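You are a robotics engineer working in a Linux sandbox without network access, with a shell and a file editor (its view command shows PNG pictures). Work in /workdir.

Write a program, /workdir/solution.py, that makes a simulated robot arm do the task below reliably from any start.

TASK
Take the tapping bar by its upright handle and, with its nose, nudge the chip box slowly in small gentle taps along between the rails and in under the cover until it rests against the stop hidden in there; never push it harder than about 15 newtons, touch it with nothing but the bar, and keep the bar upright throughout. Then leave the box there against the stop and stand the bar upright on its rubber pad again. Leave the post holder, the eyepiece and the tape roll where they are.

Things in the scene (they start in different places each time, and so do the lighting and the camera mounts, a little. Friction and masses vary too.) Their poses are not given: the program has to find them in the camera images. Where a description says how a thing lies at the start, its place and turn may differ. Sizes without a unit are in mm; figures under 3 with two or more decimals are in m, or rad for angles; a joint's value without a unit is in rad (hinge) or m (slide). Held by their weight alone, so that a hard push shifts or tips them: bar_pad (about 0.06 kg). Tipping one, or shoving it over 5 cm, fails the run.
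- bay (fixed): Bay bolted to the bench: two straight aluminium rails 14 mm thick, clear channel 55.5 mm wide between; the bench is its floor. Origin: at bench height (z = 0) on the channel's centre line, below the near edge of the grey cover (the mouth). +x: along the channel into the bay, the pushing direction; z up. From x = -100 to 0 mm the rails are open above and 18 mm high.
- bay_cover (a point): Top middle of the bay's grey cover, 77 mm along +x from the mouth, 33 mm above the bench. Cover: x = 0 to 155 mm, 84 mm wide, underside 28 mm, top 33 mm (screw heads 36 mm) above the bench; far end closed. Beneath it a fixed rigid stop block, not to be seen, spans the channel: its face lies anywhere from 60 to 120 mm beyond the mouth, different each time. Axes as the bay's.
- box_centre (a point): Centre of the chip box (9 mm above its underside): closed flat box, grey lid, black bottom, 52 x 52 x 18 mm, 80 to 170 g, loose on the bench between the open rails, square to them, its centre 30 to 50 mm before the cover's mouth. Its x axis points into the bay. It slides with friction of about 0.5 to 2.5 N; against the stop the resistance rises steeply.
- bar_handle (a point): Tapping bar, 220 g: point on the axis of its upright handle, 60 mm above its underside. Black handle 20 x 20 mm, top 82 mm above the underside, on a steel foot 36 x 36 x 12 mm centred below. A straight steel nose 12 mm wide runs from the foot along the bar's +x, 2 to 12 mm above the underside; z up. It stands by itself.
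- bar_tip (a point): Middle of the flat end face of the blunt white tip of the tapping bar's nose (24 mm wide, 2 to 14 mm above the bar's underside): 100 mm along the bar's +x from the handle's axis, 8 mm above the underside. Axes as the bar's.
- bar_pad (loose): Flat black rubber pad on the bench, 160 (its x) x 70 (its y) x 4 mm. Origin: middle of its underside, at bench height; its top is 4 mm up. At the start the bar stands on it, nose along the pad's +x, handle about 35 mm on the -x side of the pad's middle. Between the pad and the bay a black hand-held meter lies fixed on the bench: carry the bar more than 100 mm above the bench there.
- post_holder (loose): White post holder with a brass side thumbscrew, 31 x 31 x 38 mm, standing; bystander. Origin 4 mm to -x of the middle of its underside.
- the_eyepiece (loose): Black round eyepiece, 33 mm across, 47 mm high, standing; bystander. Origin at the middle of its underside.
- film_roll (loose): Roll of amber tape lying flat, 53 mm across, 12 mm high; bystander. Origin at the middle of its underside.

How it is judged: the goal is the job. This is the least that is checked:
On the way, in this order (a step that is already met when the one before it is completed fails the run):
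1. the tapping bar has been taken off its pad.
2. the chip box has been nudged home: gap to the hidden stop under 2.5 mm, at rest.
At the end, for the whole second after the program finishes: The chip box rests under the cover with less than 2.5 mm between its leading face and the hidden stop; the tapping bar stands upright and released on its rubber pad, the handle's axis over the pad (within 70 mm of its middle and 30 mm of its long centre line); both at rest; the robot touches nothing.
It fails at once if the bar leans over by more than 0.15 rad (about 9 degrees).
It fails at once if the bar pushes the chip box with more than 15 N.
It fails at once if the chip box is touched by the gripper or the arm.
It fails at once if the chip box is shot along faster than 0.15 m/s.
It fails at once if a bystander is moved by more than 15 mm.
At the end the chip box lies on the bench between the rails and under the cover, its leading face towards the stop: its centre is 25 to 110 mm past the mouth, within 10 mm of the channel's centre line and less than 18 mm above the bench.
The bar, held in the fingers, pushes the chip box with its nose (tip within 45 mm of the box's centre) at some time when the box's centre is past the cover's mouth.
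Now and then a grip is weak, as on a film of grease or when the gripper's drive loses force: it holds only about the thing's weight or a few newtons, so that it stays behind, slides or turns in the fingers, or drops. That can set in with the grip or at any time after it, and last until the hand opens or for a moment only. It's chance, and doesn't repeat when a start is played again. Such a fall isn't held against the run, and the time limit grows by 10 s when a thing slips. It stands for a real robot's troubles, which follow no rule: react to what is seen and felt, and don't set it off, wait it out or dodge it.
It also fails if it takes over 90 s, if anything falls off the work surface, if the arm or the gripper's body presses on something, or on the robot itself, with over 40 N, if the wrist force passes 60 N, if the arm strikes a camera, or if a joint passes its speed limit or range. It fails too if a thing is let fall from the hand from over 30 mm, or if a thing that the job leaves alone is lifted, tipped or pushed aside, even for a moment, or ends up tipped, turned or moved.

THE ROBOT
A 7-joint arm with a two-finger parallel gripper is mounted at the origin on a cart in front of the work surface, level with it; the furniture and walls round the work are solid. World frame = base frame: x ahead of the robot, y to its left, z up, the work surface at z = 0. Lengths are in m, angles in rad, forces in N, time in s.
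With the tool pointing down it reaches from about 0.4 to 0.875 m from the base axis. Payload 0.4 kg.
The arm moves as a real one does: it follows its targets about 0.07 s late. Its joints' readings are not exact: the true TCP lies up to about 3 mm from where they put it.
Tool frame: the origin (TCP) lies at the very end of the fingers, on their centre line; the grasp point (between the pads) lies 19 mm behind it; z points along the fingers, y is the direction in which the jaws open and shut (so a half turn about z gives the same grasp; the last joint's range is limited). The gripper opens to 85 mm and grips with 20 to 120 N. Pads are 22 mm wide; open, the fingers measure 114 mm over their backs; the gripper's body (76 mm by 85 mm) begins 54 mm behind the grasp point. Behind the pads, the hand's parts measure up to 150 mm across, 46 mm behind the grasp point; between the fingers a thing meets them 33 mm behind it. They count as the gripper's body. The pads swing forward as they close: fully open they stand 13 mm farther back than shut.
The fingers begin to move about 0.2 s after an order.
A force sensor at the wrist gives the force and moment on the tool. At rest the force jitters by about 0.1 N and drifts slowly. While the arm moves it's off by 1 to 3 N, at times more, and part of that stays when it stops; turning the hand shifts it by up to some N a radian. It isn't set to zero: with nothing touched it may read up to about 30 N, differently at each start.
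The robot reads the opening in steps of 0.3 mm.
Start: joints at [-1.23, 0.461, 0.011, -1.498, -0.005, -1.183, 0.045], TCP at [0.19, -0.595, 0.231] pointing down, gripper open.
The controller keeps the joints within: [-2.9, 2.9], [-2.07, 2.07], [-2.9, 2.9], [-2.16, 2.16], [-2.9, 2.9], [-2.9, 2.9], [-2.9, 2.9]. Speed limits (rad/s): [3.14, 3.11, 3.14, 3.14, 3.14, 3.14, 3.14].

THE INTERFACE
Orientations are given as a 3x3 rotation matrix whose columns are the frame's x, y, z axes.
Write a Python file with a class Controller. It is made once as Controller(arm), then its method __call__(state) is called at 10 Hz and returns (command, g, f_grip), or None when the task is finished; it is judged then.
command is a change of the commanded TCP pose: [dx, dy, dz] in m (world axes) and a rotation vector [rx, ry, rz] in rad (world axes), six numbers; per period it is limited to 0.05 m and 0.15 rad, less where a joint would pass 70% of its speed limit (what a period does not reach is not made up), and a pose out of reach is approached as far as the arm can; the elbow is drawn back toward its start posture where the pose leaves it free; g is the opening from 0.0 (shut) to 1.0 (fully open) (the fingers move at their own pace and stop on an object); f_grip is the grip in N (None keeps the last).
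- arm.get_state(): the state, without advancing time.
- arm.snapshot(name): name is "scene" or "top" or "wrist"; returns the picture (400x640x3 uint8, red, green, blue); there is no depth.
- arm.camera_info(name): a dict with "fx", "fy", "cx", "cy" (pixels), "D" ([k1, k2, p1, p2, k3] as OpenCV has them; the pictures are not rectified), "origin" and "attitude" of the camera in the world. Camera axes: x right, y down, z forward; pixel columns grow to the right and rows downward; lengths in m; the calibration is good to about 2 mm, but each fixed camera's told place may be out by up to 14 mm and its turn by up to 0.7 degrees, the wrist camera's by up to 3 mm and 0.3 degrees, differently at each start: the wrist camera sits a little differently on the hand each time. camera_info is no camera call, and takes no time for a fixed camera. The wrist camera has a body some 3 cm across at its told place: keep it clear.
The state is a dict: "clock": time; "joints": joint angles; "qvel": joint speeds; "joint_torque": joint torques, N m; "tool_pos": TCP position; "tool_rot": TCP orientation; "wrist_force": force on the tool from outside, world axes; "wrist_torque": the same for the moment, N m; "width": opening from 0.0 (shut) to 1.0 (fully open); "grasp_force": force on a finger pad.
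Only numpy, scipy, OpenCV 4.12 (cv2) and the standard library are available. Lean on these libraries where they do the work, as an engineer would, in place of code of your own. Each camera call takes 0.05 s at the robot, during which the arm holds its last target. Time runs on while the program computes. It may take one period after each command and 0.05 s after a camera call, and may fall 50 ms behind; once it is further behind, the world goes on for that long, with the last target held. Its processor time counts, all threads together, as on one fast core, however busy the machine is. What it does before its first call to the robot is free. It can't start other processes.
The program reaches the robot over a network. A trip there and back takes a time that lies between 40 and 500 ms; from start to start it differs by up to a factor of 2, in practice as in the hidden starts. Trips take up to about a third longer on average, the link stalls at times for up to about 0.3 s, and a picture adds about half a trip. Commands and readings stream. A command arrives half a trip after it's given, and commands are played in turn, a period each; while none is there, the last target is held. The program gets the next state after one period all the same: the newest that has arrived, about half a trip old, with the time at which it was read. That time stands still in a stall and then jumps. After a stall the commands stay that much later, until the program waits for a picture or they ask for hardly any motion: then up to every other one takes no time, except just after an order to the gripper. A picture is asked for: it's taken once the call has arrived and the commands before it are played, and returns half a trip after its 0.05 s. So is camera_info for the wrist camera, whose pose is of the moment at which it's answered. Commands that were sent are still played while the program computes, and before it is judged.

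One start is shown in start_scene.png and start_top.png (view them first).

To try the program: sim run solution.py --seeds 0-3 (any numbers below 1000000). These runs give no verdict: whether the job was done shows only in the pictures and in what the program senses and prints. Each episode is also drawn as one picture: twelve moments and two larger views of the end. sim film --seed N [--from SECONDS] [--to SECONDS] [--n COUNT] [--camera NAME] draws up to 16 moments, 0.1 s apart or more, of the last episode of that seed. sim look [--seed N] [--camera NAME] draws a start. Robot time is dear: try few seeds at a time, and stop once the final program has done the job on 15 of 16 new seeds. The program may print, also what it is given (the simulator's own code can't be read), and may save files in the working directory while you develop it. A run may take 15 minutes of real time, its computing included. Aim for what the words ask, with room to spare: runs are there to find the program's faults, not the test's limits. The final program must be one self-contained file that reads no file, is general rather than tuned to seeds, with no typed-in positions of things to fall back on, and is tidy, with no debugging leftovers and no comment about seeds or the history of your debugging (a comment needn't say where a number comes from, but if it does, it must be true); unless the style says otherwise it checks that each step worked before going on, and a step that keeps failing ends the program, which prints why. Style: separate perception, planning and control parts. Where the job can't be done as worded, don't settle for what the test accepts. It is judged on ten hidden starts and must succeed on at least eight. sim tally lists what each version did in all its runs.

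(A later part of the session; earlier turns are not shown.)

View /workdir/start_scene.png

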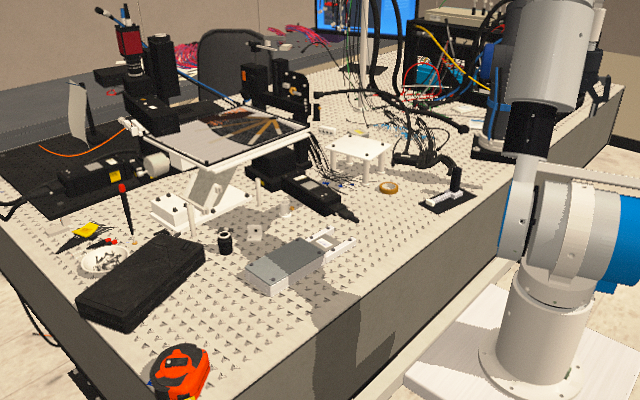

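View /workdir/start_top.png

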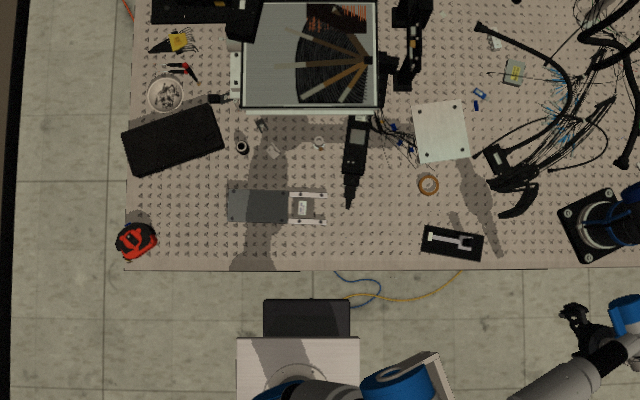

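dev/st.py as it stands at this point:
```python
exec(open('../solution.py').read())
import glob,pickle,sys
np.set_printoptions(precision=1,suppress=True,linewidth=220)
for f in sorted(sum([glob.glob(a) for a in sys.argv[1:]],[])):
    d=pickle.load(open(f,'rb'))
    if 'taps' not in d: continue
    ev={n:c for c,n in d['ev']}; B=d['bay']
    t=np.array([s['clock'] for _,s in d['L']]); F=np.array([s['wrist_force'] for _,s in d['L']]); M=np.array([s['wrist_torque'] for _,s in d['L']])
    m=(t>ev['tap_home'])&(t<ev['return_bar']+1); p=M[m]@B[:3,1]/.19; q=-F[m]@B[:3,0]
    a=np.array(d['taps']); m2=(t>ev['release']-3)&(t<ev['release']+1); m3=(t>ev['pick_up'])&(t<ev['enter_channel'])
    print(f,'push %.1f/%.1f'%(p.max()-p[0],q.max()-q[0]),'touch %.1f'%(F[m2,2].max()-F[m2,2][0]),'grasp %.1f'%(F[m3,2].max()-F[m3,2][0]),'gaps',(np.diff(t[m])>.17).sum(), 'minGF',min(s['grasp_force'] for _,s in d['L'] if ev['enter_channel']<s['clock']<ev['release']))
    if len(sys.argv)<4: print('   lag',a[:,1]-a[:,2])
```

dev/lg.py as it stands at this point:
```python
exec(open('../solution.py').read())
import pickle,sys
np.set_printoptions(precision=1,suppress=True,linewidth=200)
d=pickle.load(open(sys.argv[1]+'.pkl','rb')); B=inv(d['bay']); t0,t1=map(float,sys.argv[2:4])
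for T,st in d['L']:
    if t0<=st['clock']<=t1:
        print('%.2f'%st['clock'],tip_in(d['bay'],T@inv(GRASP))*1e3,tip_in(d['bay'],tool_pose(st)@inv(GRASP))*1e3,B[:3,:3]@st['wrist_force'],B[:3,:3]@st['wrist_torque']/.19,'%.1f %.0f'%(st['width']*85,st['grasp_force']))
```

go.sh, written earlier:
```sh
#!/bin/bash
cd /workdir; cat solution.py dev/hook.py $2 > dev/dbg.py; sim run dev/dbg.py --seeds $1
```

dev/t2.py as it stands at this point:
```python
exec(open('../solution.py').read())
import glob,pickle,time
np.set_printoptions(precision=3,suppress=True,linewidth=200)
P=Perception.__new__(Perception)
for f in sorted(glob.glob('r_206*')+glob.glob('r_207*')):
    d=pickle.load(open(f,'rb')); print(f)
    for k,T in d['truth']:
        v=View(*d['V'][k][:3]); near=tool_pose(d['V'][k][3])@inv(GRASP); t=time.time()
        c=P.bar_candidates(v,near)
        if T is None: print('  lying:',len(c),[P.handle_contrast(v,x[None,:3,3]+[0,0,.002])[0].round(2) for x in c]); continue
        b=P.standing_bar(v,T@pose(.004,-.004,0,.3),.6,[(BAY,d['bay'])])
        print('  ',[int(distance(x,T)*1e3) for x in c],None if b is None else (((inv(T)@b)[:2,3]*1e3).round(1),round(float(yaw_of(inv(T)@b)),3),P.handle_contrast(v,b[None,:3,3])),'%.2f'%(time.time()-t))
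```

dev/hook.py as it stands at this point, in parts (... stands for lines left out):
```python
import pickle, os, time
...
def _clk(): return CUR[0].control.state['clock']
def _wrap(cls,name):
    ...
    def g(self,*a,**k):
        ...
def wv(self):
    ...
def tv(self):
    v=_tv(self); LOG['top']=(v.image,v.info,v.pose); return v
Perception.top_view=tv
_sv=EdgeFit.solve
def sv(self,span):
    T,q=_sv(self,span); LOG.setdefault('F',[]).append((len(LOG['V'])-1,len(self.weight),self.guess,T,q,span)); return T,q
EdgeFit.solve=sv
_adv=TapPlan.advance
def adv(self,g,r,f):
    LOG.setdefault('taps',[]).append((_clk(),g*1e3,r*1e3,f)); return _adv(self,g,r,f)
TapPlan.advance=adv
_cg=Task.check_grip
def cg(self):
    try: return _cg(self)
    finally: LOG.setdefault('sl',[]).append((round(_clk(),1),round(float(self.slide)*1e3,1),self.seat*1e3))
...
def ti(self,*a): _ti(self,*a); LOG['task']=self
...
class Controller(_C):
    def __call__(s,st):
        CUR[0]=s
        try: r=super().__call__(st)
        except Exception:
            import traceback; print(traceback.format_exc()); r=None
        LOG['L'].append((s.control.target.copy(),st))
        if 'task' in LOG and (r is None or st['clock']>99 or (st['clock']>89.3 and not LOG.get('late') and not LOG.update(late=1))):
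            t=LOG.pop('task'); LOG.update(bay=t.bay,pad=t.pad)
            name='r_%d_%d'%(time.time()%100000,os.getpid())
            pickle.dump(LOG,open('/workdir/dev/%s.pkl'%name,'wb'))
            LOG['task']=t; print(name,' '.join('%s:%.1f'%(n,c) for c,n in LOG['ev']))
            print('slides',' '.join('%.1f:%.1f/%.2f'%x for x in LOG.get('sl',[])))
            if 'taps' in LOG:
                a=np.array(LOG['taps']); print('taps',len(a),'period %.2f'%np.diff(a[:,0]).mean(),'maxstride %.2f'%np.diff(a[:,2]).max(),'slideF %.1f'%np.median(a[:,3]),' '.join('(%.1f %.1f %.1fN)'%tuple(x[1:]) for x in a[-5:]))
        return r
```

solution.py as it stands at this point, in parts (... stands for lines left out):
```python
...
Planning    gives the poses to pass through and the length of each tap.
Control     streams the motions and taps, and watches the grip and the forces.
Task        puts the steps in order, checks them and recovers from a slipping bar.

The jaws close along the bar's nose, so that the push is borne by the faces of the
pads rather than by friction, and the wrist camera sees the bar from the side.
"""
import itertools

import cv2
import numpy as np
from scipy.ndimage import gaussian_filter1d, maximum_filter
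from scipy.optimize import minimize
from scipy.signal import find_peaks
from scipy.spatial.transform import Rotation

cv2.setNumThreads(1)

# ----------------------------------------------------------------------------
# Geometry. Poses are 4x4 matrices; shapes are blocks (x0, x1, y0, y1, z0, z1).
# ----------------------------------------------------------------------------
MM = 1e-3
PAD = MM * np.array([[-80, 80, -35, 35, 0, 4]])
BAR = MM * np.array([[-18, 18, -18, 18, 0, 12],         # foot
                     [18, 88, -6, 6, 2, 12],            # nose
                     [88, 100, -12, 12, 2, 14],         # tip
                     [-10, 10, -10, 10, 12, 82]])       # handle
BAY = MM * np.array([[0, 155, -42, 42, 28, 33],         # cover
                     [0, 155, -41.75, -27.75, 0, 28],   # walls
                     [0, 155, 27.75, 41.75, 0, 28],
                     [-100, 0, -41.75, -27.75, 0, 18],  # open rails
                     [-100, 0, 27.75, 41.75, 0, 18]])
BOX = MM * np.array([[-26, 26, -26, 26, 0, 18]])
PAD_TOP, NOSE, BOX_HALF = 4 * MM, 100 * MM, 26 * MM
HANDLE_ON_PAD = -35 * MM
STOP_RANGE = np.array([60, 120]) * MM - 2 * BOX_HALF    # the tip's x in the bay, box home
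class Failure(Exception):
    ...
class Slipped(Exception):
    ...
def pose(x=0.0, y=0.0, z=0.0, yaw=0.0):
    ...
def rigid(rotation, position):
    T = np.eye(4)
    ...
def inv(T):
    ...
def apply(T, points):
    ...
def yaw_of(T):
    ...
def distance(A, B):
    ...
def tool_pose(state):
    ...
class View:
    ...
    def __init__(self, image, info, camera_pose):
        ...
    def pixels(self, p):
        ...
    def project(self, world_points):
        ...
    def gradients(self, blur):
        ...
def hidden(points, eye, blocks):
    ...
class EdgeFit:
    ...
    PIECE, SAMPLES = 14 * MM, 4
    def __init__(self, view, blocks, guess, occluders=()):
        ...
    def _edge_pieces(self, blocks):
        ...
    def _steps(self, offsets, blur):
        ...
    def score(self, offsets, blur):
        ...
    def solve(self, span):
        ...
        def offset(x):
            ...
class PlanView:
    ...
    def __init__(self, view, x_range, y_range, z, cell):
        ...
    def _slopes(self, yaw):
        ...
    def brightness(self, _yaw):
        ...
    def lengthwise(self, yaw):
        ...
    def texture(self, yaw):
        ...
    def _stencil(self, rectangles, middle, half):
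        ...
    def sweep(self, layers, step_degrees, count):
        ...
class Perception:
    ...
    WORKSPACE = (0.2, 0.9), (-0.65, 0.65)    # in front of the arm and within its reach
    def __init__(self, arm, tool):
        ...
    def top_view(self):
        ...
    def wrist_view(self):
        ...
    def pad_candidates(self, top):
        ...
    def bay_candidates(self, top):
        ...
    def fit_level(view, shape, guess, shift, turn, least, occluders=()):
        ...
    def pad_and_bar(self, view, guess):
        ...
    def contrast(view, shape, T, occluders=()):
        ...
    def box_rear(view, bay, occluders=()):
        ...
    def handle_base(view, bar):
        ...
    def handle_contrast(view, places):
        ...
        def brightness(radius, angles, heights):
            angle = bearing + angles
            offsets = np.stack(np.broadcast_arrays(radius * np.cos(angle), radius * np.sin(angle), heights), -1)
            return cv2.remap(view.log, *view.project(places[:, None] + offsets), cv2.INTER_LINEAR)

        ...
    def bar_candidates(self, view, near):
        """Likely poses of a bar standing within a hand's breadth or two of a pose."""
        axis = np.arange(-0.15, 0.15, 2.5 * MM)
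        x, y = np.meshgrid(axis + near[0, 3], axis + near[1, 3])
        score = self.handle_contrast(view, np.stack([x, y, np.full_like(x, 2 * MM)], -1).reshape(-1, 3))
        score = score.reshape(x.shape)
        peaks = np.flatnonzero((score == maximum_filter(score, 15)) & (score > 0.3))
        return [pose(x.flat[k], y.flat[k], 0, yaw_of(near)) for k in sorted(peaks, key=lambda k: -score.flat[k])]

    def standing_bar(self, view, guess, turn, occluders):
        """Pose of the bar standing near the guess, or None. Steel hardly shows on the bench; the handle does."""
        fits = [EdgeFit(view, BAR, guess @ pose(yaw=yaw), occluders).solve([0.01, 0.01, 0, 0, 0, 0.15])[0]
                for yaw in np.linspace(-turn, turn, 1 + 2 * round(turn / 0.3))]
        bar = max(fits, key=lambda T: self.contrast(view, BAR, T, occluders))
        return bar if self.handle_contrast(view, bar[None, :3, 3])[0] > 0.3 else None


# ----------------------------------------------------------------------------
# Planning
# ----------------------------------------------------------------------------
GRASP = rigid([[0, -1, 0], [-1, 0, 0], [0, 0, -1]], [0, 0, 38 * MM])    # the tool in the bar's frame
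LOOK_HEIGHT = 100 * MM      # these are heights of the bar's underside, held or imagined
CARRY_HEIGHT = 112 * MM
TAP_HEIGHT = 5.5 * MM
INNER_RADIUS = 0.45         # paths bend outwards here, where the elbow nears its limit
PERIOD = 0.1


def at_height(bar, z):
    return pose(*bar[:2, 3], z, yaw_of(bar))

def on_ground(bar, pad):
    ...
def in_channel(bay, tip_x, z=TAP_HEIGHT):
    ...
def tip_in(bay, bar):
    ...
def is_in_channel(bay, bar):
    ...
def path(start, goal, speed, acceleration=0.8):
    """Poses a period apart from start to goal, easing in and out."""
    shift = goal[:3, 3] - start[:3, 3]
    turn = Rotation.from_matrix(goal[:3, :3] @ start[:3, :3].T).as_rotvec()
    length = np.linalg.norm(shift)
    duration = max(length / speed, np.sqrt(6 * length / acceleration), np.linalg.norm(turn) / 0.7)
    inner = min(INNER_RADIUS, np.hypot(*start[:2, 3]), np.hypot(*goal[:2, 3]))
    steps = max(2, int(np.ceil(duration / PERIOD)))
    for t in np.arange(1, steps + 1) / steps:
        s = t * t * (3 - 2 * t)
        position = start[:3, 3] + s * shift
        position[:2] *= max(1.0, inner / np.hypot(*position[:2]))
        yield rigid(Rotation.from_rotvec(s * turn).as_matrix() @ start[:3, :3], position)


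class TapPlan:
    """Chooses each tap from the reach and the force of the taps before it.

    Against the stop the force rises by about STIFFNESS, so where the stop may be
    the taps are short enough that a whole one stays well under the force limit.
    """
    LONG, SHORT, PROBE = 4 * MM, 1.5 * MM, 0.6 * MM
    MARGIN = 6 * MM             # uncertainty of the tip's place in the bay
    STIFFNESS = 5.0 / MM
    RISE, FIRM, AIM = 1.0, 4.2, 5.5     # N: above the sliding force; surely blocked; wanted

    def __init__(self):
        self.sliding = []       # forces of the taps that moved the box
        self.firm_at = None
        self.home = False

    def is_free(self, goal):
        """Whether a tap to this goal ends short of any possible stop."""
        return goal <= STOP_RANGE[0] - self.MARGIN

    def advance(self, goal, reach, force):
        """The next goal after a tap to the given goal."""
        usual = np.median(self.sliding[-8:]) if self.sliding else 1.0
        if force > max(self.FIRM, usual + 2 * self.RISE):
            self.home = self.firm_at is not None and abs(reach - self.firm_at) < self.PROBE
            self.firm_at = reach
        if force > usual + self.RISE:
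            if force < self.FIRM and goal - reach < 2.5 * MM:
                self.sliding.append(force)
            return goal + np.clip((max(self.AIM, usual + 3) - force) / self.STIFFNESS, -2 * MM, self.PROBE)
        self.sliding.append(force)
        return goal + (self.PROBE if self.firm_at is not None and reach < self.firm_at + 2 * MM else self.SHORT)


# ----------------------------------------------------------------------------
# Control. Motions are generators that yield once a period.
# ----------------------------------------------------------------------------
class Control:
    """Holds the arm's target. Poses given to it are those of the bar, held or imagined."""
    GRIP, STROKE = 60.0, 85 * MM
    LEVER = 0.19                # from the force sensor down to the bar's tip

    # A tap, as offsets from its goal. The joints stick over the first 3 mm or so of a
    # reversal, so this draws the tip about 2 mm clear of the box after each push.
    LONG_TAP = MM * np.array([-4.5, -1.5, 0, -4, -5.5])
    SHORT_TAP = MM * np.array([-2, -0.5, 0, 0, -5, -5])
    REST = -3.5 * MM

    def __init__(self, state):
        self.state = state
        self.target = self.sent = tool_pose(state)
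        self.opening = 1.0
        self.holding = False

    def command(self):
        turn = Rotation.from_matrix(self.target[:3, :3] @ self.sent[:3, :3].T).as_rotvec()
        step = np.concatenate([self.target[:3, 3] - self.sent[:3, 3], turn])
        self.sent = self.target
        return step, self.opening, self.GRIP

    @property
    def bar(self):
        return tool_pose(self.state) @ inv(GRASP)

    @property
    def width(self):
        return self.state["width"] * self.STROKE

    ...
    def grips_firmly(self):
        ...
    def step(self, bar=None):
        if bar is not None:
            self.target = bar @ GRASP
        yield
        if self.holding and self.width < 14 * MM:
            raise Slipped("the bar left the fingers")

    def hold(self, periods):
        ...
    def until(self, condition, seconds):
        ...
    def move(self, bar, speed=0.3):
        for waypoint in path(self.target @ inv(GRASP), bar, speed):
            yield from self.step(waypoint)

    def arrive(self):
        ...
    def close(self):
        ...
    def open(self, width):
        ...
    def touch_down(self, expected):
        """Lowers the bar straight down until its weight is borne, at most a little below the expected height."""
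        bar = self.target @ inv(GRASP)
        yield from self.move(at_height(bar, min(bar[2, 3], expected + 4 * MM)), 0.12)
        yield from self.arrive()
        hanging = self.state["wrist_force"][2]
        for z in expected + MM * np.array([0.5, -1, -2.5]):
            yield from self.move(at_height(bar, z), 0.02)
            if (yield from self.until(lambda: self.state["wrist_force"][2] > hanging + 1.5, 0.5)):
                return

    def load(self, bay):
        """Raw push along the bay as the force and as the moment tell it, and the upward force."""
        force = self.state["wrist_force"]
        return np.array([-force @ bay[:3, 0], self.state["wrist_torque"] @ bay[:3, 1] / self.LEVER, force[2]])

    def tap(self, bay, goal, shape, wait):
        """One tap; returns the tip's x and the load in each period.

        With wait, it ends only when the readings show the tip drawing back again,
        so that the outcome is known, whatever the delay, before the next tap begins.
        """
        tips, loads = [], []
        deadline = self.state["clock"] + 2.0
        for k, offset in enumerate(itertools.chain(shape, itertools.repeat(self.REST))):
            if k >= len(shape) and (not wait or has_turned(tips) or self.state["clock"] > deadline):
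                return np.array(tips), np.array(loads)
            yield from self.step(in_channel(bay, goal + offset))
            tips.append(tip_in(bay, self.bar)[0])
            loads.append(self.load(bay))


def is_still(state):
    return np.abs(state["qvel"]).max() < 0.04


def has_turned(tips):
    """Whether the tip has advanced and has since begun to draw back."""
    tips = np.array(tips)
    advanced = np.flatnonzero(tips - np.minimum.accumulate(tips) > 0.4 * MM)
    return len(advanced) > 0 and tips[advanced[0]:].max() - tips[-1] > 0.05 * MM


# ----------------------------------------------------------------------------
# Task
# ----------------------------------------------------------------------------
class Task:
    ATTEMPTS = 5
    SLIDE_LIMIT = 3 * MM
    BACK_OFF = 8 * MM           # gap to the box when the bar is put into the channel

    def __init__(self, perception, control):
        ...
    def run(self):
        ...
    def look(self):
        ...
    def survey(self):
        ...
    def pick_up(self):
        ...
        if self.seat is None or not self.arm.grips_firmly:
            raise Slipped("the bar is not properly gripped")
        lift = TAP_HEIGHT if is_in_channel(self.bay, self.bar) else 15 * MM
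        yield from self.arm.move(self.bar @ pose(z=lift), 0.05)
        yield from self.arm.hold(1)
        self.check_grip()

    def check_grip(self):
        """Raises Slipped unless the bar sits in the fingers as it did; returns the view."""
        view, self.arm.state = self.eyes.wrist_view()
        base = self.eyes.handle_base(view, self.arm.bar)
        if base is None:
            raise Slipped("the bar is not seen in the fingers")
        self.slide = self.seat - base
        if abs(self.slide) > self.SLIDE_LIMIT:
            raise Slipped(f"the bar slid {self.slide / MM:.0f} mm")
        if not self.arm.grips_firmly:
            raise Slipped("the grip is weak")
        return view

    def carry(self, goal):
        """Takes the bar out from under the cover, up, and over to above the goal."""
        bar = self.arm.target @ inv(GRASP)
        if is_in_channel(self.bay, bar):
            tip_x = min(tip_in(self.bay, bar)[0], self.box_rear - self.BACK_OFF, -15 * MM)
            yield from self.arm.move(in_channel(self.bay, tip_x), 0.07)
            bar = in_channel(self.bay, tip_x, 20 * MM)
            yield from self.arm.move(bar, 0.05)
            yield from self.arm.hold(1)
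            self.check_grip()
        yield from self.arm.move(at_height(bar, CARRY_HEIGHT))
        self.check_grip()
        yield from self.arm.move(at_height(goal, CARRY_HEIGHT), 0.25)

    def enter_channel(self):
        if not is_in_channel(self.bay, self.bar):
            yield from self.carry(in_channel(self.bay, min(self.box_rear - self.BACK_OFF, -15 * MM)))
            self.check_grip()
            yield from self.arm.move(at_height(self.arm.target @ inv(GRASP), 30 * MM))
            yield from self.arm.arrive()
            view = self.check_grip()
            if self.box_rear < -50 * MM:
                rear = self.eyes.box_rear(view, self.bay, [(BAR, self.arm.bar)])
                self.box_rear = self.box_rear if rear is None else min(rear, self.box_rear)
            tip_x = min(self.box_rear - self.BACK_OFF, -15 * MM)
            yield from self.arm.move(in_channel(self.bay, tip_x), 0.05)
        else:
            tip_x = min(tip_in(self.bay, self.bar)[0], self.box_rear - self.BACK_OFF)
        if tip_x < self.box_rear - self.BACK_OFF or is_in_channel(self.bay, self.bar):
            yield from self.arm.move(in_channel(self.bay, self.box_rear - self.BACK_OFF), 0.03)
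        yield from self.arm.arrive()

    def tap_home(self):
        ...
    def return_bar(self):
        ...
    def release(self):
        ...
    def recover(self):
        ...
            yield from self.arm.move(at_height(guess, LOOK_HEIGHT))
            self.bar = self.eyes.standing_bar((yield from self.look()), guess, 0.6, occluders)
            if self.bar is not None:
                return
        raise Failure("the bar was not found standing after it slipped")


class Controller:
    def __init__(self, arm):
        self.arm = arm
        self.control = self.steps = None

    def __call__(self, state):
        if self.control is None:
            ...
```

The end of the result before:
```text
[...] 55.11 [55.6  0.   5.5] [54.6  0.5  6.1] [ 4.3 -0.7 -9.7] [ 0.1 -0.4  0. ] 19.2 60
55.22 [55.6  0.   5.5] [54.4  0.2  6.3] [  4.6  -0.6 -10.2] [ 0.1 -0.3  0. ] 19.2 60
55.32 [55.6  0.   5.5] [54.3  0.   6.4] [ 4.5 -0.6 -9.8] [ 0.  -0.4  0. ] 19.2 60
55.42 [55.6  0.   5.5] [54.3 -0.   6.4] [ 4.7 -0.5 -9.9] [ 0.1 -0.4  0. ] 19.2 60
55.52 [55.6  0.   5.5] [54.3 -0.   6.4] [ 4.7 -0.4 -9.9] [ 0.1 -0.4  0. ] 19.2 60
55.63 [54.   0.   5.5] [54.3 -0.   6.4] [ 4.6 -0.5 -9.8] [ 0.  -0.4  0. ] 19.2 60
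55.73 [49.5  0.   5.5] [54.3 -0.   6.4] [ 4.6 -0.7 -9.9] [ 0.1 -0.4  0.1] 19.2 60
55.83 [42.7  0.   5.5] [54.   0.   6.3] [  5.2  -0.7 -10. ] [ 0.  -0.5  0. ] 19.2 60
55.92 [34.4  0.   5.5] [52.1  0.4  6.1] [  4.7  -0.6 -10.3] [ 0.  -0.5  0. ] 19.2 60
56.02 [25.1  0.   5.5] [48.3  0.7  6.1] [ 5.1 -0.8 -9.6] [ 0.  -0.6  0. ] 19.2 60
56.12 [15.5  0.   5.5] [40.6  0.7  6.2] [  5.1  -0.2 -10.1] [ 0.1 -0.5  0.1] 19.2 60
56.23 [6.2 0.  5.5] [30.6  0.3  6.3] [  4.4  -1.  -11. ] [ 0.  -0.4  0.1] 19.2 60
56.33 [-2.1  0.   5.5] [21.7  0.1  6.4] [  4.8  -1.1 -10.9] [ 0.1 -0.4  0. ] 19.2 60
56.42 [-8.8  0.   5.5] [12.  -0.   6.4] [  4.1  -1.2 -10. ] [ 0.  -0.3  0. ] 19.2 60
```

```bash
cd /workdir/dev; python3 - <<'E'
s=open('../solution.py').read()
def sub(a,b,new):
    global s
    i=s.index(a); j=s.index(b,i); s=s[:i]+new+s[j:]
sub("class TapPlan:","# ----------------------------------------------------------------------------\n# Control",'''class Tap(NamedTuple):
    """What the readings showed of one tap."""
    reach: float            # the tip's farthest x in the bay
    force: float            # the highest push
    complete: bool          # no readings went missing


class TapPlan:
    """Chooses each tap's goal, the x the tip is sent to, from the outcome of the taps before it.

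    Against the stop the force rises by about STIFFNESS, so where the stop may be
    the taps are short enough that a whole one stays well under the force limit.
    """
    LONG, SHORT, PROBE = 4 * MM, 1.5 * MM, 0.6 * MM
    MARGIN = 6 * MM                     # uncertainty of the tip's place in the bay
    STIFFNESS = 5.0 / MM
    RISE, FIRM, AIM = 1.0, 4.2, 5.5     # N: noticeably above sliding; surely blocked; wanted at the stop

    def __init__(self):
        self.sliding = []               # forces of the taps that moved the box
        self.lags = []                  # how far these fell short of their goals
        self.firm_at = None             # reach of the last blocked tap
        self.home = False

    def is_free(self, goal):
        """Whether a tap to this goal ends short of any possible stop."""
        return goal <= STOP_RANGE[0] - self.MARGIN

    def advance(self, goal, tap):
        if tap.reach > STOP_RANGE[1] + self.MARGIN:
            raise Failure("no stop was felt within its possible range")
        usual = np.median(self.sliding[-8:]) if self.sliding else 1.0
        firm = tap.force > max(self.FIRM, usual + 2 * self.RISE)
        if self.is_free(goal):
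            if tap.force > self.AIM:
                raise Failure("the box is jammed short of the stop")
            self.sliding.append(tap.force)
            return goal + (self.LONG if self.is_free(goal + self.LONG) else self.SHORT)
        if firm:
            self.home = self.firm_at is not None and abs(tap.reach - self.firm_at) < self.PROBE
            self.firm_at = tap.reach
        else:
            self.sliding.append(tap.force)
        if tap.force > usual + self.RISE:
            wanted = max(self.AIM, usual + 3 * self.RISE)
            return goal + np.clip((wanted - tap.force) / self.STIFFNESS, -2 * MM, self.PROBE)
        if not tap.complete or (self.firm_at is not None and tap.reach < self.firm_at + 2 * MM):
            return goal + self.PROBE
        # A tap that fell unusually short may be made up by the next one: allow for it.
        self.lags.append(goal - tap.reach)
        shortfall = self.lags[-1] - np.percentile(self.lags[-10:], 25)
        return goal + np.clip(self.SHORT + 0.3 * MM - shortfall, self.PROBE, self.SHORT)


''')
s=s.replace("import itertools\n","import itertools\nfrom typing import NamedTuple\n")
sub("    # A tap, as offsets","    def __init__(self, state)",'''    # A tap, as offsets from its goal. The joints stick over the first 3 to 5 mm of a
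    # reversal, so the tip itself draws back only a millimetre or two from the box.
    LONG_TAP = MM * np.array([-4.5, -1.5, 0, -4.5, -6])
    SHORT_TAP = MM * np.array([-2, -0.5, 0, 0, -6, -6])
    REST = -4 * MM

''')
s=s.replace("[0.5, -1, -2.5]","[1, -0.3, -1.6, -3]")
sub("    def tap(self","def is_still",'''    def tare(self, bay):
        """Takes the present load as that of the bar hanging free."""
        self.unloaded = [self.load(bay)]
        self.lift = self.unloaded[0][2]

    def tap(self, bay, goal, short):
        """Plays one tap and returns its outcome.

        A short tap ends only when the readings show the tip drawing back again, so
        that its outcome is known, whatever the delay, before the next one begins.
        """
        shape = self.SHORT_TAP if short else self.LONG_TAP
        clocks, tips, loads = [self.state["clock"]], [], []
        for k, offset in enumerate(itertools.chain(shape, itertools.repeat(self.REST))):
            if k >= len(shape) and (not short or has_turned(tips) or clocks[-1] > clocks[0] + 1.6):
                break
            yield from self.step(in_channel(bay, goal + offset))
            clocks.append(self.state["clock"])
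            tips.append(tip_in(bay, self.bar)[0])
            loads.append(self.load(bay))
        push = (np.array(loads) - np.median(self.unloaded[-5:], axis=0)) @ [0.25, 0.75, 0]
        self.unloaded.append(loads[np.argmin(tips)])
        self.lift = np.median(loads, axis=0)[2]
        return Tap(max(tips), push.max(), np.diff(clocks[-5:]).max() < 2.2 * PERIOD)


''')
s=s.replace("        self.holding = False\n\n    def command","""        self.holding = False
        self.unloaded = []      # loads read with the tip clear of the box
        self.lift = 0.0         # upward force during the last tap

    def command""")
s=s.replace('''    @property
    def width(self):''','''    @property
    def bar_target(self):
        return self.target @ inv(GRASP)

    @property
    def width(self):''')
s=s.replace("self.arm.target @ inv(GRASP)","self.arm.bar_target").replace("path(self.target @ inv(GRASP)","path(self.bar_target").replace("bar = self.target @ inv(GRASP)","bar = self.bar_target")
s=s.replace("TAP_HEIGHT = 5.5 * MM\n","HOVER_HEIGHT = 42 * MM      # the bar clears the ground however far it has slid in the jaws\nTAP_HEIGHT = 5.5 * MM\n")
sub("    def carry(self","class Controller:",'''    def clear_of_box(self, tip_x):
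        """The nearest pose in the channel at or behind tip_x that leaves a gap to the box."""
        return in_channel(self.bay, min(tip_x, self.box_rear - self.BACK_OFF))

    def carry(self, goal):
        """Takes the bar out from under the cover, up, across, and down to above the goal."""
        bar = self.arm.bar_target
        if is_in_channel(self.bay, bar):
            bar = self.clear_of_box(min(tip_in(self.bay, bar)[0], self.OUTSIDE))
            yield from self.arm.move(bar, 0.07)
            yield from self.arm.move(at_height(bar, 20 * MM), 0.05)
            yield from self.arm.hold(1)
            self.check_grip()
        yield from self.arm.move(at_height(bar, CARRY_HEIGHT))
        self.check_grip()
        yield from self.arm.move(at_height(goal, CARRY_HEIGHT), 0.25)
        yield from self.arm.move(at_height(goal, HOVER_HEIGHT))
        yield from self.arm.hold(2)
        return self.check_grip()

    def enter_channel(self):
        """Brings the tip to just behind the box, on the channel's centre line."""
        if is_in_channel(self.bay, self.bar):
            start = self.clear_of_box(tip_in(self.bay, self.bar)[0])
        else:
            view = yield from self.carry(self.clear_of_box(self.OUTSIDE))
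            if not self.taps.sliding:       # a second look at the untouched box, from behind
                rear = self.eyes.box_rear(view, self.bay, [(BAR, self.arm.bar)])
                self.box_rear = self.box_rear if rear is None else min(rear, self.box_rear)
            start = self.clear_of_box(self.OUTSIDE)
        yield from self.arm.move(start, 0.05)
        if distance(start, self.clear_of_box(np.inf)) > MM:
            yield from self.arm.move(self.clear_of_box(np.inf), 0.04)
        yield from self.arm.arrive()

    def tap_home(self):
        """Taps the box along until two firm taps move it no further."""
        self.arm.tare(self.bay)
        hanging = self.arm.lift
        goal = self.box_rear - 3 * MM
        while not self.taps.home:
            tap = yield from self.arm.tap(self.bay, goal, short=not self.taps.is_free(goal))
            self.box_rear = max(self.box_rear, tap.reach)
            weight_gone = abs(self.arm.lift - hanging) > 1.3 and tap.force < self.taps.FIRM
            if weight_gone or not self.arm.grips_firmly:
                self.check_grip()
                hanging = self.arm.lift
            goal = self.taps.advance(goal, tap)
        print(f"box home: stop {(tap.reach + 2 * BOX_HALF) / MM:.0f} mm past the mouth, last tap {tap.force:.1f} N")

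    def return_bar(self):
        place = self.pad @ pose(HANDLE_ON_PAD, 0, PAD_TOP)
        yield from self.carry(place)
        yield from self.arm.touch_down(PAD_TOP + self.slide)
        view = yield from self.release()
        if self.eyes.fit_level(view, BAR, place, 0.015, 0.15, 0.7) is None:
            raise Slipped("the bar is not seen standing on its pad")
        print("done: the bar stands on its pad")

    def release(self):
        """Lets go, rises clear of the handle and looks down at it."""
        yield from self.arm.open(50 * MM)
        yield from self.arm.move(at_height(self.arm.bar_target, LOOK_HEIGHT))
        return (yield from self.look())

    def stand_down(self):
        """Lowers a bar that has slipped but is still in the fingers onto what is below it."""
        bar = self.arm.bar_target
        if is_in_channel(self.bay, bar):
            yield from self.arm.move(self.clear_of_box(tip_in(self.bay, bar)[0] - self.BACK_OFF), 0.04)
        elif bar[2, 3] > HOVER_HEIGHT + MM:
            yield from self.arm.move(at_height(bar, HOVER_HEIGHT))
            self.measure_slide()
        yield from self.arm.touch_down(on_ground(bar, self.pad)[2, 3] + np.clip(self.slide, 0, 40 * MM))

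    def recover(self):
        """Stands the bar down if it is still in the fingers, lets go and finds it again."""
        held, self.arm.holding = self.arm.holding and self.arm.width > self.arm.EMPTY, False
        if held:
            yield from self.stand_down()
        near = on_ground(self.arm.bar_target, self.pad)
        view = yield from self.release()
        occluders = [(BAY, self.bay)]
        self.bar = self.eyes.standing_bar(view, near, 0 if held else 0.6, occluders)
        if self.bar is not None:
            return
        for guess in self.eyes.bar_candidates(view, near)[:3]:
            guess = on_ground(guess, self.pad)
            yield from self.arm.move(at_height(guess, LOOK_HEIGHT))
            self.bar = self.eyes.standing_bar((yield from self.look()), guess, 0.6, occluders)
            if self.bar is not None:
                return
        raise Failure("the bar was not found standing after it slipped")


''')
sub("    def check_grip(self","    def clear_of_box",'''    def measure_slide(self):
        """Updates how far the bar has slid down in the jaws; returns the view, or None if it is not seen."""
        view, self.arm.state = self.eyes.wrist_view()
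        base = self.eyes.handle_base(view, self.arm.bar)
        if base is None:
            return None
        self.slide = self.seat - base
        return view

    def check_grip(self):
        """Raises Slipped unless the bar sits in the fingers as it did; returns the view."""
        view = self.measure_slide()
        if view is None:
            raise Slipped("the bar is not seen in the fingers")
        if abs(self.slide) > self.SLIDE_LIMIT:
            raise Slipped(f"the bar slid {self.slide / MM:.0f} mm")
        if not self.arm.grips_firmly:
            raise Slipped("the grip is weak")
        return view

''')
s=s.replace("self.width < 14 * MM","self.width < self.EMPTY").replace("    GRIP, STROKE = 60.0, 85 * MM\n","    GRIP, STROKE = 60.0, 85 * MM\n    EMPTY = 14 * MM             # jaws closer than this hold nothing\n")
s=s.replace("put into the channel\n","put into the channel\n    OUTSIDE = -15 * MM          # x of the tip at which the bar may be lifted past the cover\n")
# candidates: ignore what is off the picture, rank by edges
s=s.replace("return cv2.remap(view.log, *view.project(places[:, None] + offsets), cv2.INTER_LINEAR)","""return cv2.remap(view.log, *view.project(places[:, None] + offsets), cv2.INTER_LINEAR,
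                             borderMode=cv2.BORDER_REPLICATE)""")
sub("        return [pose(x.flat","    def standing_bar",'''        guesses = [pose(x.flat[k], y.flat[k], 0, yaw_of(near)) for k in peaks]
        fits = [EdgeFit(view, BAR, guess).solve([5 * MM, 5 * MM, 0, 0, 0, 0.4]) for guess in guesses]
        return [bar for bar, found in sorted(fits, key=lambda fit: -fit[1]) if found > 0.4]

''')
open('../solution.py','w').write(s)
h=open('hook.py').read()
h=h.replace("""def adv(self,g,r,f):
    LOG.setdefault('taps',[]).append((_clk(),g*1e3,r*1e3,f)); return _adv(self,g,r,f)""","""def adv(self,g,t):
    if not self.is_free(g): LOG.setdefault('taps',[]).append((_clk(),g*1e3,t.reach*1e3,t.force))
    return _adv(self,g,t)""")
h=h.replace("' '.join('%.1f:%.1f/%.2f'%x for x in LOG.get('sl',[]))","' '.join('%.1f:%.1f'%x[:2] for x in LOG.get('sl',[]))")
open('hook.py','w').write(h)
E
python3 t2.py | cut -c1-150; ./go.sh 10-17 | grep -v drawn
```

```text
r_20670_1509.pkl
   [2, 97, 154, 146, 105] (array([-1.8, -1.3]), 0.001, array([1.258], dtype=float32)) 0.28
   [0, 89, 125, 191, 116] None 0.28
  lying: 5 [np.float32(-0.01), np.float32(0.48), np.float32(-0.45), np.float32(-0.11), np.float32(0.31)]
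r_20670_1511.pkl
   [1, 54, 144, 94, 35, 55] (array([-1.3,  0.9]), -0.016, array([0.981], dtype=float32)) 0.34
   [2, 108, 87] None 0.31
  lying: 4 [np.float32(-0.05), np.float32(0.84), np.float32(-0.01), np.float32(-0.0)]
r_20673_1508.pkl
   [1, 97, 147, 106, 156, 43, 156, 38] (array([-0.4, -1. ]), -0.004, array([1.258], dtype=float32)) 0.32
   [1, 108, 79, 107, 112, 177, 115, 125, 141, 94] (array([-2.1, -6. ]), 0.735, array([0.361], dtype=float32)) 0.32
  lying: 7 [np.float32(-0.4), np.float32(0.71), np.float32(-0.1), np.float32(-0.14), np.float32(1.44), np.float32(0.33), np.float32(-0.79)]
r_20689_1541.pkl
   [0, 153, 93, 142, 64, 115, 132, 160, 98] (array([-0.8,  0.3]), -0.01, array([1.32], dtype=float32)) 0.32
   [2, 91, 177, 87, 121] (array([ 1.4, -1.8]), 0.24, array([0.561], dtype=float32)) 0.36
r_20704_1550.pkl
   [2, 97, 211, 151, 153] (array([-1.8, -2.2]), 0.0, array([0.84], dtype=float32)) 0.33
   [1, 122, 118, 73] (array([ 0. , -1.3]), 0.0, array([0.56], dtype=float32)) 0.32
  lying: 3 [np.float32(0.15), np.float32(-0.14), np.float32(0.57)]
seed 10: ran (54.88 s, 0.49 s of it while the program computed)
  peaks (forces smoothed over 0.04 s; joint_speed as a share of its limit): {'wrist_N': 10.65, 'joint_speed': 0.42}
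  printed:
    box home: stop 90 mm past the mouth, last tap 5.5 N
    done: the bar stands on its pad
    r_21046_1828 survey:0.0 pick_up:6.3 enter_channel:9.5 tap_home:14.4 return_bar:43.4 release:51.6
    slides 9.5:-0.2 10.6:0.0 13.4:0.0 44.9:-0.2 46.0:0.0 48.9:0.0
    taps 28 period 0.70 maxstride 2.37 slideF 0.4 (36.6 35.1 0.3N) (38.1 36.6 0.5N) (39.6 37.8 3.3N) (40.1 37.8 4.9N) (40.2 37.8 5.5N)
seed 11: ran (43.99 s, 0.53 s of it while the program computed)
  peaks (forces smoothed over 0.04 s; joint_speed as a share of its limit): {'wrist_N': 8.07, 'joint_speed': 0.23}
  printed:
    box home: stop 65 mm past the mouth, last tap 6.2 N
    done: the bar stands on its pad
    r_21043_1829 survey:0.0 pick_up:6.1 enter_channel:9.3 tap_home:14.0 return_bar:32.5 release:40.7
    slides 9.3:0.0 10.4:0.3 13.0:0.0 33.7:0.0 35.0:0.0 37.7:0.3
    taps 10 period 0.70 maxstride 2.22 slideF 0.3 (10.4 9.1 0.4N) (11.9 10.6 0.2N) (13.4 12.2 0.2N) (14.9 13.1 5.4N) (14.9 13.2 6.2N)
seed 12: stopped at 24.38 s: the force at the wrist passed 60 N (24.38 s, 0.53 s of it while the program computed)
  peaks (forces smoothed over 0.04 s; joint_speed as a share of its limit): {'wrist_N': 62.09, 'joint_speed': 0.25}
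  printed:
    11.1 s: the bar slid 6 mm; taking it again
seed 13: ran (64.63 s, 0.54 s of it while the program computed)
  peaks (forces smoothed over 0.04 s; joint_speed as a share of its limit): {'wrist_N': 12.73, 'joint_speed': 0.24}
  printed:
    8.7 s: the bar is not properly gripped; taking it again
    box home: stop 96 mm past the mouth, last tap 5.8 N
    done: the bar stands on its pad
    r_21059_1830 survey:0.0 pick_up:6.0 recover:8.7 release:10.6 pick_up:12.6 enter_channel:15.8 tap_home:20.9 return_bar:52.9 release:61.2
    slides 15.8:0.0 16.9:0.3 19.8:0.3 54.5:0.3 55.7:0.3 58.5:0.0
    taps 32 period 0.70 maxstride 2.15 slideF 0.2 (42.9 41.9 0.0N) (44.4 43.2 0.1N) (45.9 44.4 3.2N) (46.4 44.5 5.8N) (46.4 44.5 5.8N)
seed 14: stopped at 13.98 s: the force at the wrist passed 60 N (13.98 s, 0.47 s of it while the program computed)
  peaks (forces smoothed over 0.04 s; joint_speed as a share of its limit): {'wrist_N': 60.5, 'joint_speed': 0.25}
seed 15: ran (60.2 s, 0.55 s of it while the program computed)
  peaks (forces smoothed over 0.04 s; joint_speed as a share of its limit): {'wrist_N': 19.23, 'joint_speed': 0.38}
  printed:
    box home: stop 92 mm past the mouth, last tap 5.2 N
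    done: the bar stands on its pad
    r_21100_1873 survey:0.0 pick_up:6.0 enter_channel:10.0 tap_home:14.8 return_bar:48.6 release:56.7
    slides 10.0:0.0 11.1:0.0 13.8:-0.3 50.2:0.0 51.3:0.0 54.2:0.0
    taps 34 period 0.70 maxstride 2.17 slideF 0.1 (39.4 37.7 0.0N) (40.3 38.9 0.0N) (41.5 39.7 5.2N) (41.6 39.6 3.7N) (41.9 39.7 5.2N)
seed 16: ran (46.32 s, 0.53 s of it while the program computed)
  peaks (forces smoothed over 0.04 s; joint_speed as a share of its limit): {'wrist_N': 16.03, 'joint_speed': 0.3}
  printed:
    box home: stop 67 mm past the mouth, last tap 5.5 N
    done: the bar stands on its pad
    r_21086_1876 survey:0.0 pick_up:9.4 enter_channel:12.7 tap_home:17.6 return_bar:35.1 release:42.8
    slides 12.7:0.0 13.8:0.0 16.6:0.3 36.3:0.3 37.4:0.5 40.4:0.0
    taps 12 period 0.70 maxstride 1.89 slideF 0.3 (12.9 11.6 0.3N) (14.4 13.0 0.3N) (15.9 14.4 0.3N) (17.3 15.1 6.2N) (17.2 15.1 5.5N)
seed 17: ran (45.3 s, 0.49 s of it while the program computed)
  peaks (forces smoothed over 0.04 s; joint_speed as a share of its limit): {'wrist_N': 20.36, 'joint_speed': 0.24}
  printed:
    box home: stop 71 mm past the mouth, last tap 6.6 N
    done: the bar stands on its pad
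    r_21086_1890 survey:0.0 pick_up:5.9 enter_channel:9.2 tap_home:13.9 return_bar:33.9 release:41.8
    slides 9.2:0.0 10.3:0.3 12.9:-0.2 35.2:0.0 36.3:0.0 39.1:0.3
    taps 15 period 0.70 maxstride 1.77 slideF 0.1 (16.7 15.6 0.1N) (18.2 17.0 0.2N) (19.7 18.6 0.1N) (21.2 19.2 5.9N) (21.1 19.2 6.6N)
8 run
```

```bash
cd /workdir; sim film --seed 12 --from 9.5 --to 24.4 --n 16 --camera wrist; sim film --seed 14 --from 10 --to 14 --n 12 --camera wrist; ls -t pics | head -12; cd dev; python3 st.py 'r_210*' 'r_211*' x x; python3 lg.py r_21059_1830 6.5 11
```

```text
picture: /workdir/pics/part_0_12.png
picture: /workdir/pics/part_1_14.png
part_1_14.png
part_0_12.png
film_39_17.png
film_39_16.png
film_39_15.png
film_39_14.png
film_39_13.png
film_39_12.png
film_39_11.png
film_39_10.png
film_31_9.png
film_31_8.png
r_21043_1829.pkl push 6.4/6.7 touch 10.2 grasp 5.5 gaps 2 minGF 59.20308172702789
r_21046_1828.pkl push 5.6/5.5 touch 11.9 grasp 2.5 gaps 3 minGF 61.62822246551514
r_21059_1830.pkl push 6.2/6.1 touch 14.2 grasp 1.6 gaps 5 minGF 58.911654353141785
r_21086_1876.pkl push 6.4/5.9 touch 19.0 grasp 3.7 gaps 0 minGF 59.98656749725342
r_21086_1890.pkl push 6.9/6.3 touch 22.7 grasp 8.3 gaps 1 minGF 58.708720207214355
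r_21100_1873.pkl push 5.6/5.2 touch 21.2 grasp 2.4 gaps 3 minGF 61.76851987838745
6.50 [-352.4    0.2   66.7] [-346.1  -11.5   93.2] [10.4  0.7  2.8] [ 0.4 -0.1 -1.6] 76.2 0
6.61 [-353.3    1.1   64. ] [-347.5   -7.    82.3] [10.4  1.6  2.3] [ 0.5 -0.1 -1.6] 61.1 0
6.71 [-353.3    1.1   60.7] [-350.3   -2.6   72.9] [9.4 2.9 2.5] [ 0.6 -0.1 -1.5] 51.0 0
6.78 [-353.3    1.1   52.1] [-352.2   -0.2   67.6] [9.6 0.8 2.3] [ 0.6 -0.  -1.6] 51.0 0
6.78 [-353.3    1.1   40.4] [-352.2   -0.2   67.6] [9.6 0.8 2.3] [ 0.6 -0.  -1.6] 51.0 0
7.00 [-353.3    1.1   27.6] [-353.9    1.    61.7] [9.8 1.2 2.7] [ 0.5 -0.1 -1.6] 51.0 0
7.10 [-353.3    1.1   15.9] [-354.5    0.2   58.1] [9.7 1.7 3.1] [ 0.4 -0.1 -1.5] 51.0 0
7.21 [-353.3    1.1    7.3] [-354.4    0.4   46.9] [10.8  1.2  4.1] [ 0.5 -0.1 -1.5] 51.0 0
7.30 [-353.3    1.1    4. ] [-354.2    1.2   34.6] [10.4  1.9  3.4] [ 0.5 -0.1 -1.5] 51.0 0
7.41 [-353.3    1.1    4. ] [-354.3    2.    20.5] [9.7 2.2 3.5] [ 0.5 -0.1 -1.5] 51.0 0
7.51 [-353.3    1.1    4. ] [-354.4    2.4   10.2] [10.2  2.   3.9] [ 0.5 -0.1 -1.5] 51.0 0
7.60 [-353.3    1.1    4. ] [-354.3    2.6    4.9] [9.7 2.1 3.3] [ 0.5 -0.1 -1.5] 51.0 0
7.71 [-353.3    1.1    4. ] [-354.4    2.3    3.7] [10.4  1.4  3.3] [ 0.4 -0.1 -1.5] 51.0 0
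7.79 [-353.3    1.1    4. ] [-354.1    2.     3.7] [10.4  1.8  3.3] [ 0.5 -0.1 -1.6] 51.0 0
7.91 [-353.3    1.1    4. ] [-353.8    1.8    3.7] [10.1  1.7  3.1] [ 0.5 -0.1 -1.5] 51.0 0
8.01 [-353.3    1.1    4. ] [-353.7    1.8    3.7] [10.2  1.8  3. ] [ 0.5 -0.1 -1.5] 51.0 0
8.11 [-353.3    1.1    4. ] [-353.7    1.8    3.7] [10.2  1.8  2.9] [ 0.5 -0.1 -1.6] 48.4 0
8.21 [-353.3    1.1    4. ] [-353.6    1.8    3.7] [10.1  1.7  3.2] [ 0.5 -0.1 -1.5] 34.1 0
8.31 [-353.3    1.1    4. ] [-353.4    1.5    3.7] [11.   1.   1.9] [ 0.8  3.  -1.7] 19.5 37
8.41 [-353.3    1.1    4. ] [-353.5    1.4    3.7] [9.4 1.9 5. ] [ 0.8  1.2 -1.5] 19.2 59
8.78 [-353.3    1.1    4. ] [-353.4    1.5    3.7] [10.4  1.7  2.3] [ 0.5 -0.1 -1.6] 19.8 11
8.88 [-353.3    1.1    4.5] [-353.4    1.5    3.7] [10.4  1.8  2.1] [ 0.5 -0.1 -1.5] 19.8 11
8.97 [-353.3    1.1    5. ] [-353.4    1.5    3.8] [10.5  2.   2.1] [ 0.6 -0.4 -1.5] 19.8 11
9.07 [-353.3    1.1    5. ] [-353.5    1.3    4.3] [10.9  1.5  2.2] [ 0.6 -0.6 -1.5] 19.8 11
9.18 [-353.3    1.1    5. ] [-353.6    1.2    5. ] [10.7  1.7  2.2] [ 0.4 -0.4 -1.5] 19.8 11
9.28 [-353.3    1.1    5. ] [-353.5    1.1    5.5] [9.4 2.2 2. ] [ 0.8  0.8 -1.6] 19.8 11
9.38 [-353.3    1.1    5. ] [-353.2    1.     5.6] [9.5 2.  2. ] [ 0.7  0.7 -1.6] 19.8 11
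9.47 [-353.3    1.1    5. ] [-353.     1.     5.6] [9.5 2.1 2.2] [ 0.8  0.8 -1.6] 19.8 11
9.57 [-353.3    1.1    4.3] [-352.8    0.9    5.6] [9.5 2.  2.3] [ 0.8  0.9 -1.6] 19.8 11
9.69 [-353.3    1.1    3.7] [-352.8    1.     5.6] [9.9 1.5 2.5] [ 0.2  0.1 -1.5] 19.8 11
9.78 [-353.3    1.1    3.7] [-352.8    1.     5.7] [10.6  1.6  2.3] [ 0.5 -0.6 -1.5] 19.8 11
9.89 [-353.3    1.1    3.7] [-352.9    1.     5.7] [10.7  1.3  2.3] [ 0.2 -0.7 -1.5] 19.8 11
9.98 [-353.3    1.1    3.7] [-353.1    1.1    5.7] [10.8  1.5  2.3] [ 0.4 -0.8 -1.5] 19.8 11
10.08 [-353.3    1.1    3.7] [-353.4    1.1    5.6] [10.8  1.8  2.1] [ 0.5 -0.8 -1.5] 19.8 11
10.18 [-353.3    1.1    3.7] [-353.8    0.8    5.7] [10.9  1.8  1.8] [ 0.6 -0.8 -1.5] 19.8 11
10.28 [-353.3    1.1    3.1] [-354.     0.7    5.8] [10.7  2.1  2.7] [ 0.8 -0.7 -1.5] 19.8 11
10.38 [-353.3    1.1    2.4] [-354.     0.7    5.8] [10.8  2.   2.6] [ 0.8 -0.9 -1.5] 19.8 11
10.46 [-353.3    1.1    2.4] [-354.     0.6    5.8] [11.   2.2  3.2] [ 0.9 -1.1 -1.5] 19.8 11
10.59 [-353.3    1.1    2.4] [-354.2    0.2    5.5] [11.2  1.8  4.2] [ 0.5 -1.8 -1.4] 19.8 11
10.68 [-353.3    1.1    2.4] [-354.2    0.2    4.5] [11.   1.6  4. ] [ 0.3 -1.2 -1.5] 19.8 11
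10.78 [-353.3    1.1    2.4] [-354.1    0.3    3.9] [10.1  1.5  3.6] [ 0.4 -0.3 -1.5] 19.8 11
10.87 [-353.3    1.1    2.4] [-354.1    0.4    3.6] [9.8 1.7 4. ] [ 0.4  0.2 -1.5] 19.8 11
10.97 [-353.3    1.1    2.4] [-354.2    0.7    3.4] [10.3  1.9  2.9] [ 0.5 -0.1 -1.6] 29.2 0
```

View /workdir/pics/part_0_12.png

View /workdir/pics/part_1_14.png

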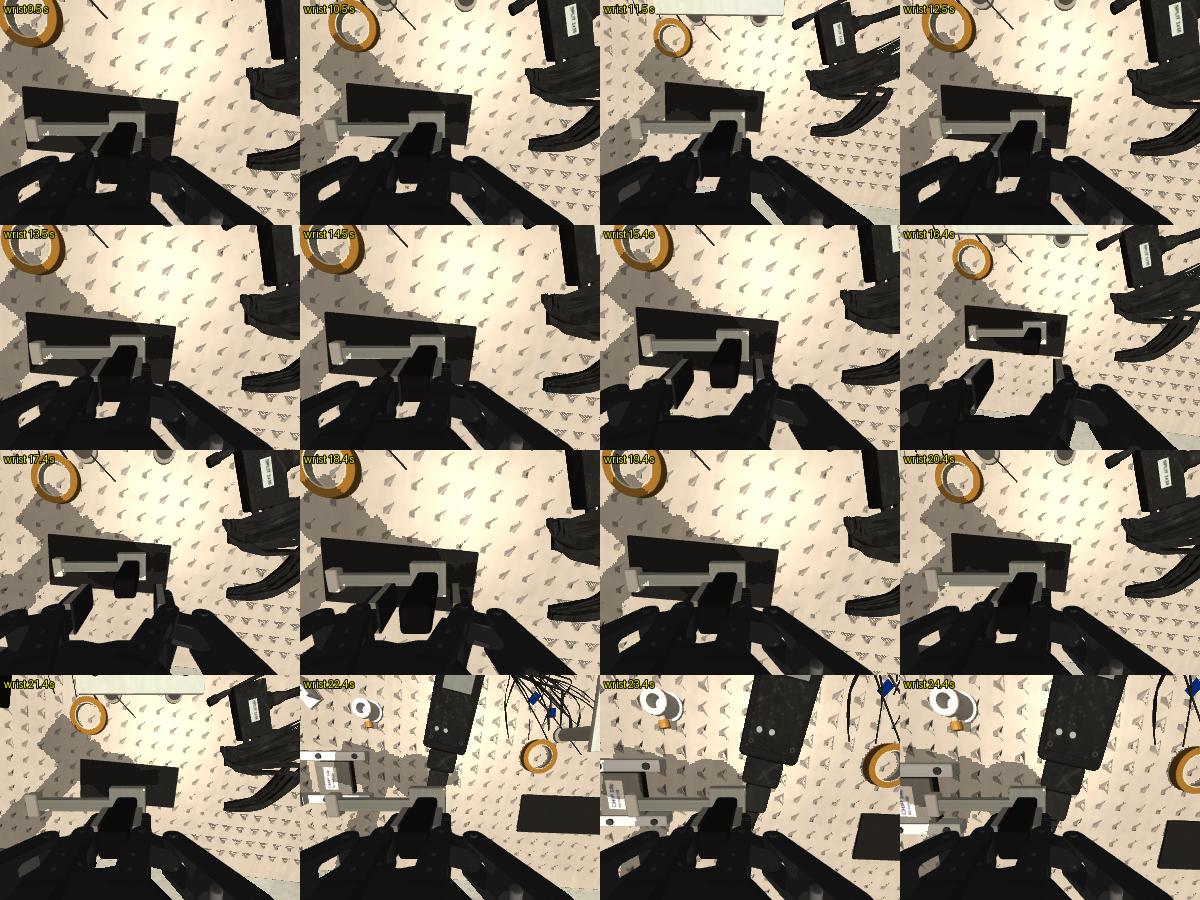

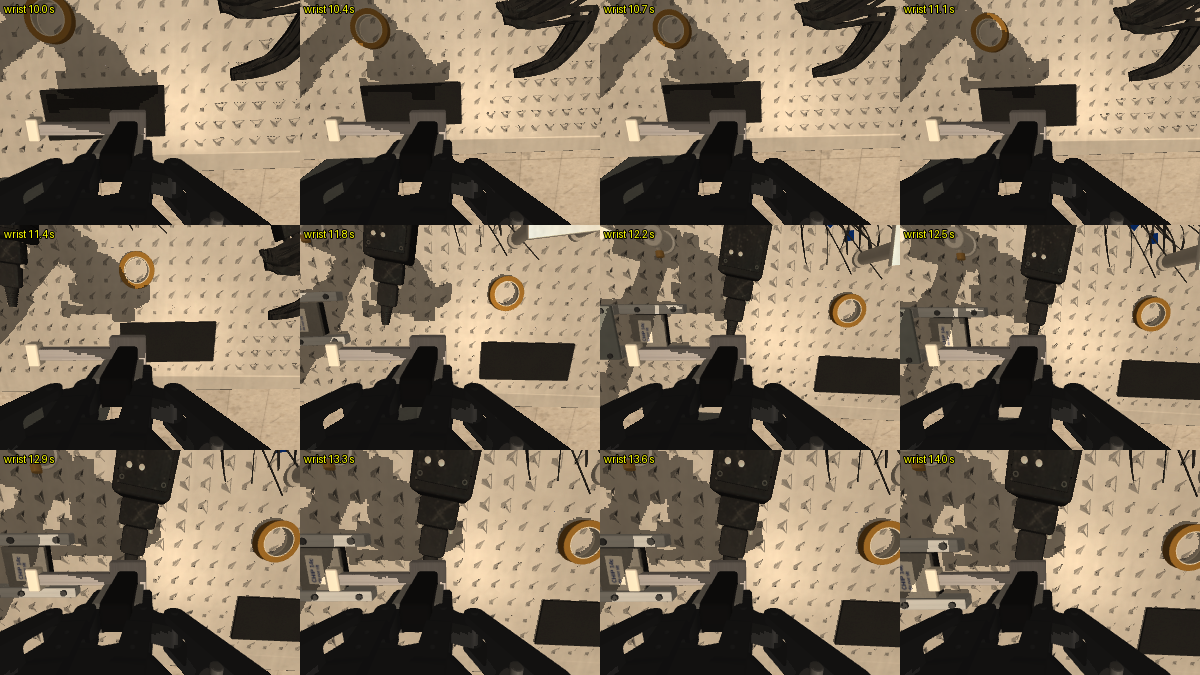

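```bash
cd /workdir/dev; cat > x_meter.py <<'E'
def run(self):
    yield from self.survey()
    print('bay',self.bay[:2,3],yaw_of(self.bay),self.box_rear)
    for x,y in ((.50,-.11),(.58,-.13),(.46,-.02)):
        yield from self.arm.move(pose(x,y,.09,np.pi/2)); yield from self.look()
    i=self.eyes.arm.camera_info('scene'); LOG['scene']=(self.eyes.arm.snapshot('scene'),i,rigid(i['attitude'],i['origin']))
Task.run=run
E
./go.sh 12,14 dev/x_meter.py | grep -v drawn; cat > t3.py <<'E'
exec(open('../solution.py').read())
import glob,pickle
for f in sorted(glob.glob('r_*')):
    d=pickle.load(open(f,'rb')); print(f,np.round([*d['bay'][:2,3],yaw_of(d['bay']),*d['pad'][:2,3],yaw_of(d['pad'])],3))
E
python3 t3.py
```

```text
seed 12: ran (13.46 s, 0.49 s of it while the program computed)
  peaks (forces smoothed over 0.04 s; joint_speed as a share of its limit): {'wrist_N': 2.35, 'joint_speed': 0.25}
  printed:
    bay [0.5060752  0.07452727] 1.6569726206750544 -0.07229166666666663
    r_21181_2031 survey:0.0
    slides 
seed 14: ran (12.9 s, 0.47 s of it while the program computed)
  peaks (forces smoothed over 0.04 s; joint_speed as a share of its limit): {'wrist_N': 1.23, 'joint_speed': 0.25}
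  printed:
    bay [0.47541414 0.0409285 ] 1.6287802549410941 -0.0655
    r_21180_2032 survey:0.0
    slides 
2 run
r_20513_1375.pkl [ 0.499  0.135  1.654  0.434 -0.307  1.538]
r_20521_1379.pkl [ 0.467  0.169  1.401  0.42  -0.238  1.679]
r_20670_1509.pkl [ 0.484  0.078  1.491  0.402 -0.314  1.803]
r_20670_1511.pkl [ 0.5    0.218  1.547  0.462 -0.187  1.939]
r_20673_1508.pkl [ 0.517  0.101  1.466  0.423 -0.28   1.32 ]
r_20689_1541.pkl [ 0.464  0.083  1.589  0.441 -0.347  1.392]
r_20704_1550.pkl [ 0.486  0.198  1.668  0.438 -0.22   1.648]
r_20833_1678.pkl [ 0.5    0.218  1.547  0.462 -0.187  1.939]
r_20849_1680.pkl [ 0.484  0.078  1.491  0.402 -0.314  1.803]
r_20851_1679.pkl [ 0.517  0.101  1.466  0.423 -0.281  1.321]
r_20852_1677.pkl [ 0.448  0.162  1.382  0.404 -0.279  1.316]
r_20892_1710.pkl [ 0.464  0.083  1.589  0.441 -0.347  1.392]
r_20892_1718.pkl [ 0.486  0.198  1.667  0.438 -0.22   1.648]
r_21043_1829.pkl [ 0.495  0.026  1.429  0.407 -0.342  1.447]
r_21046_1828.pkl [ 0.484  0.158  1.422  0.408 -0.236  1.922]
r_21059_1830.pkl [ 0.471  0.043  1.491  0.435 -0.373  1.458]
r_21086_1876.pkl [ 0.446  0.19   1.397  0.383 -0.253  1.416]
r_21086_1890.pkl [ 0.5    0.084  1.476  0.407 -0.291  1.2  ]
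r_21100_1873.pkl [ 0.45   0.071  1.39   0.386 -0.354  1.885]
r_21180_2032.pkl [ 0.475  0.041  1.629  0.411 -0.364  1.58 ]
r_21181_2031.pkl [ 0.506  0.075  1.657  0.474 -0.36   1.617]
```

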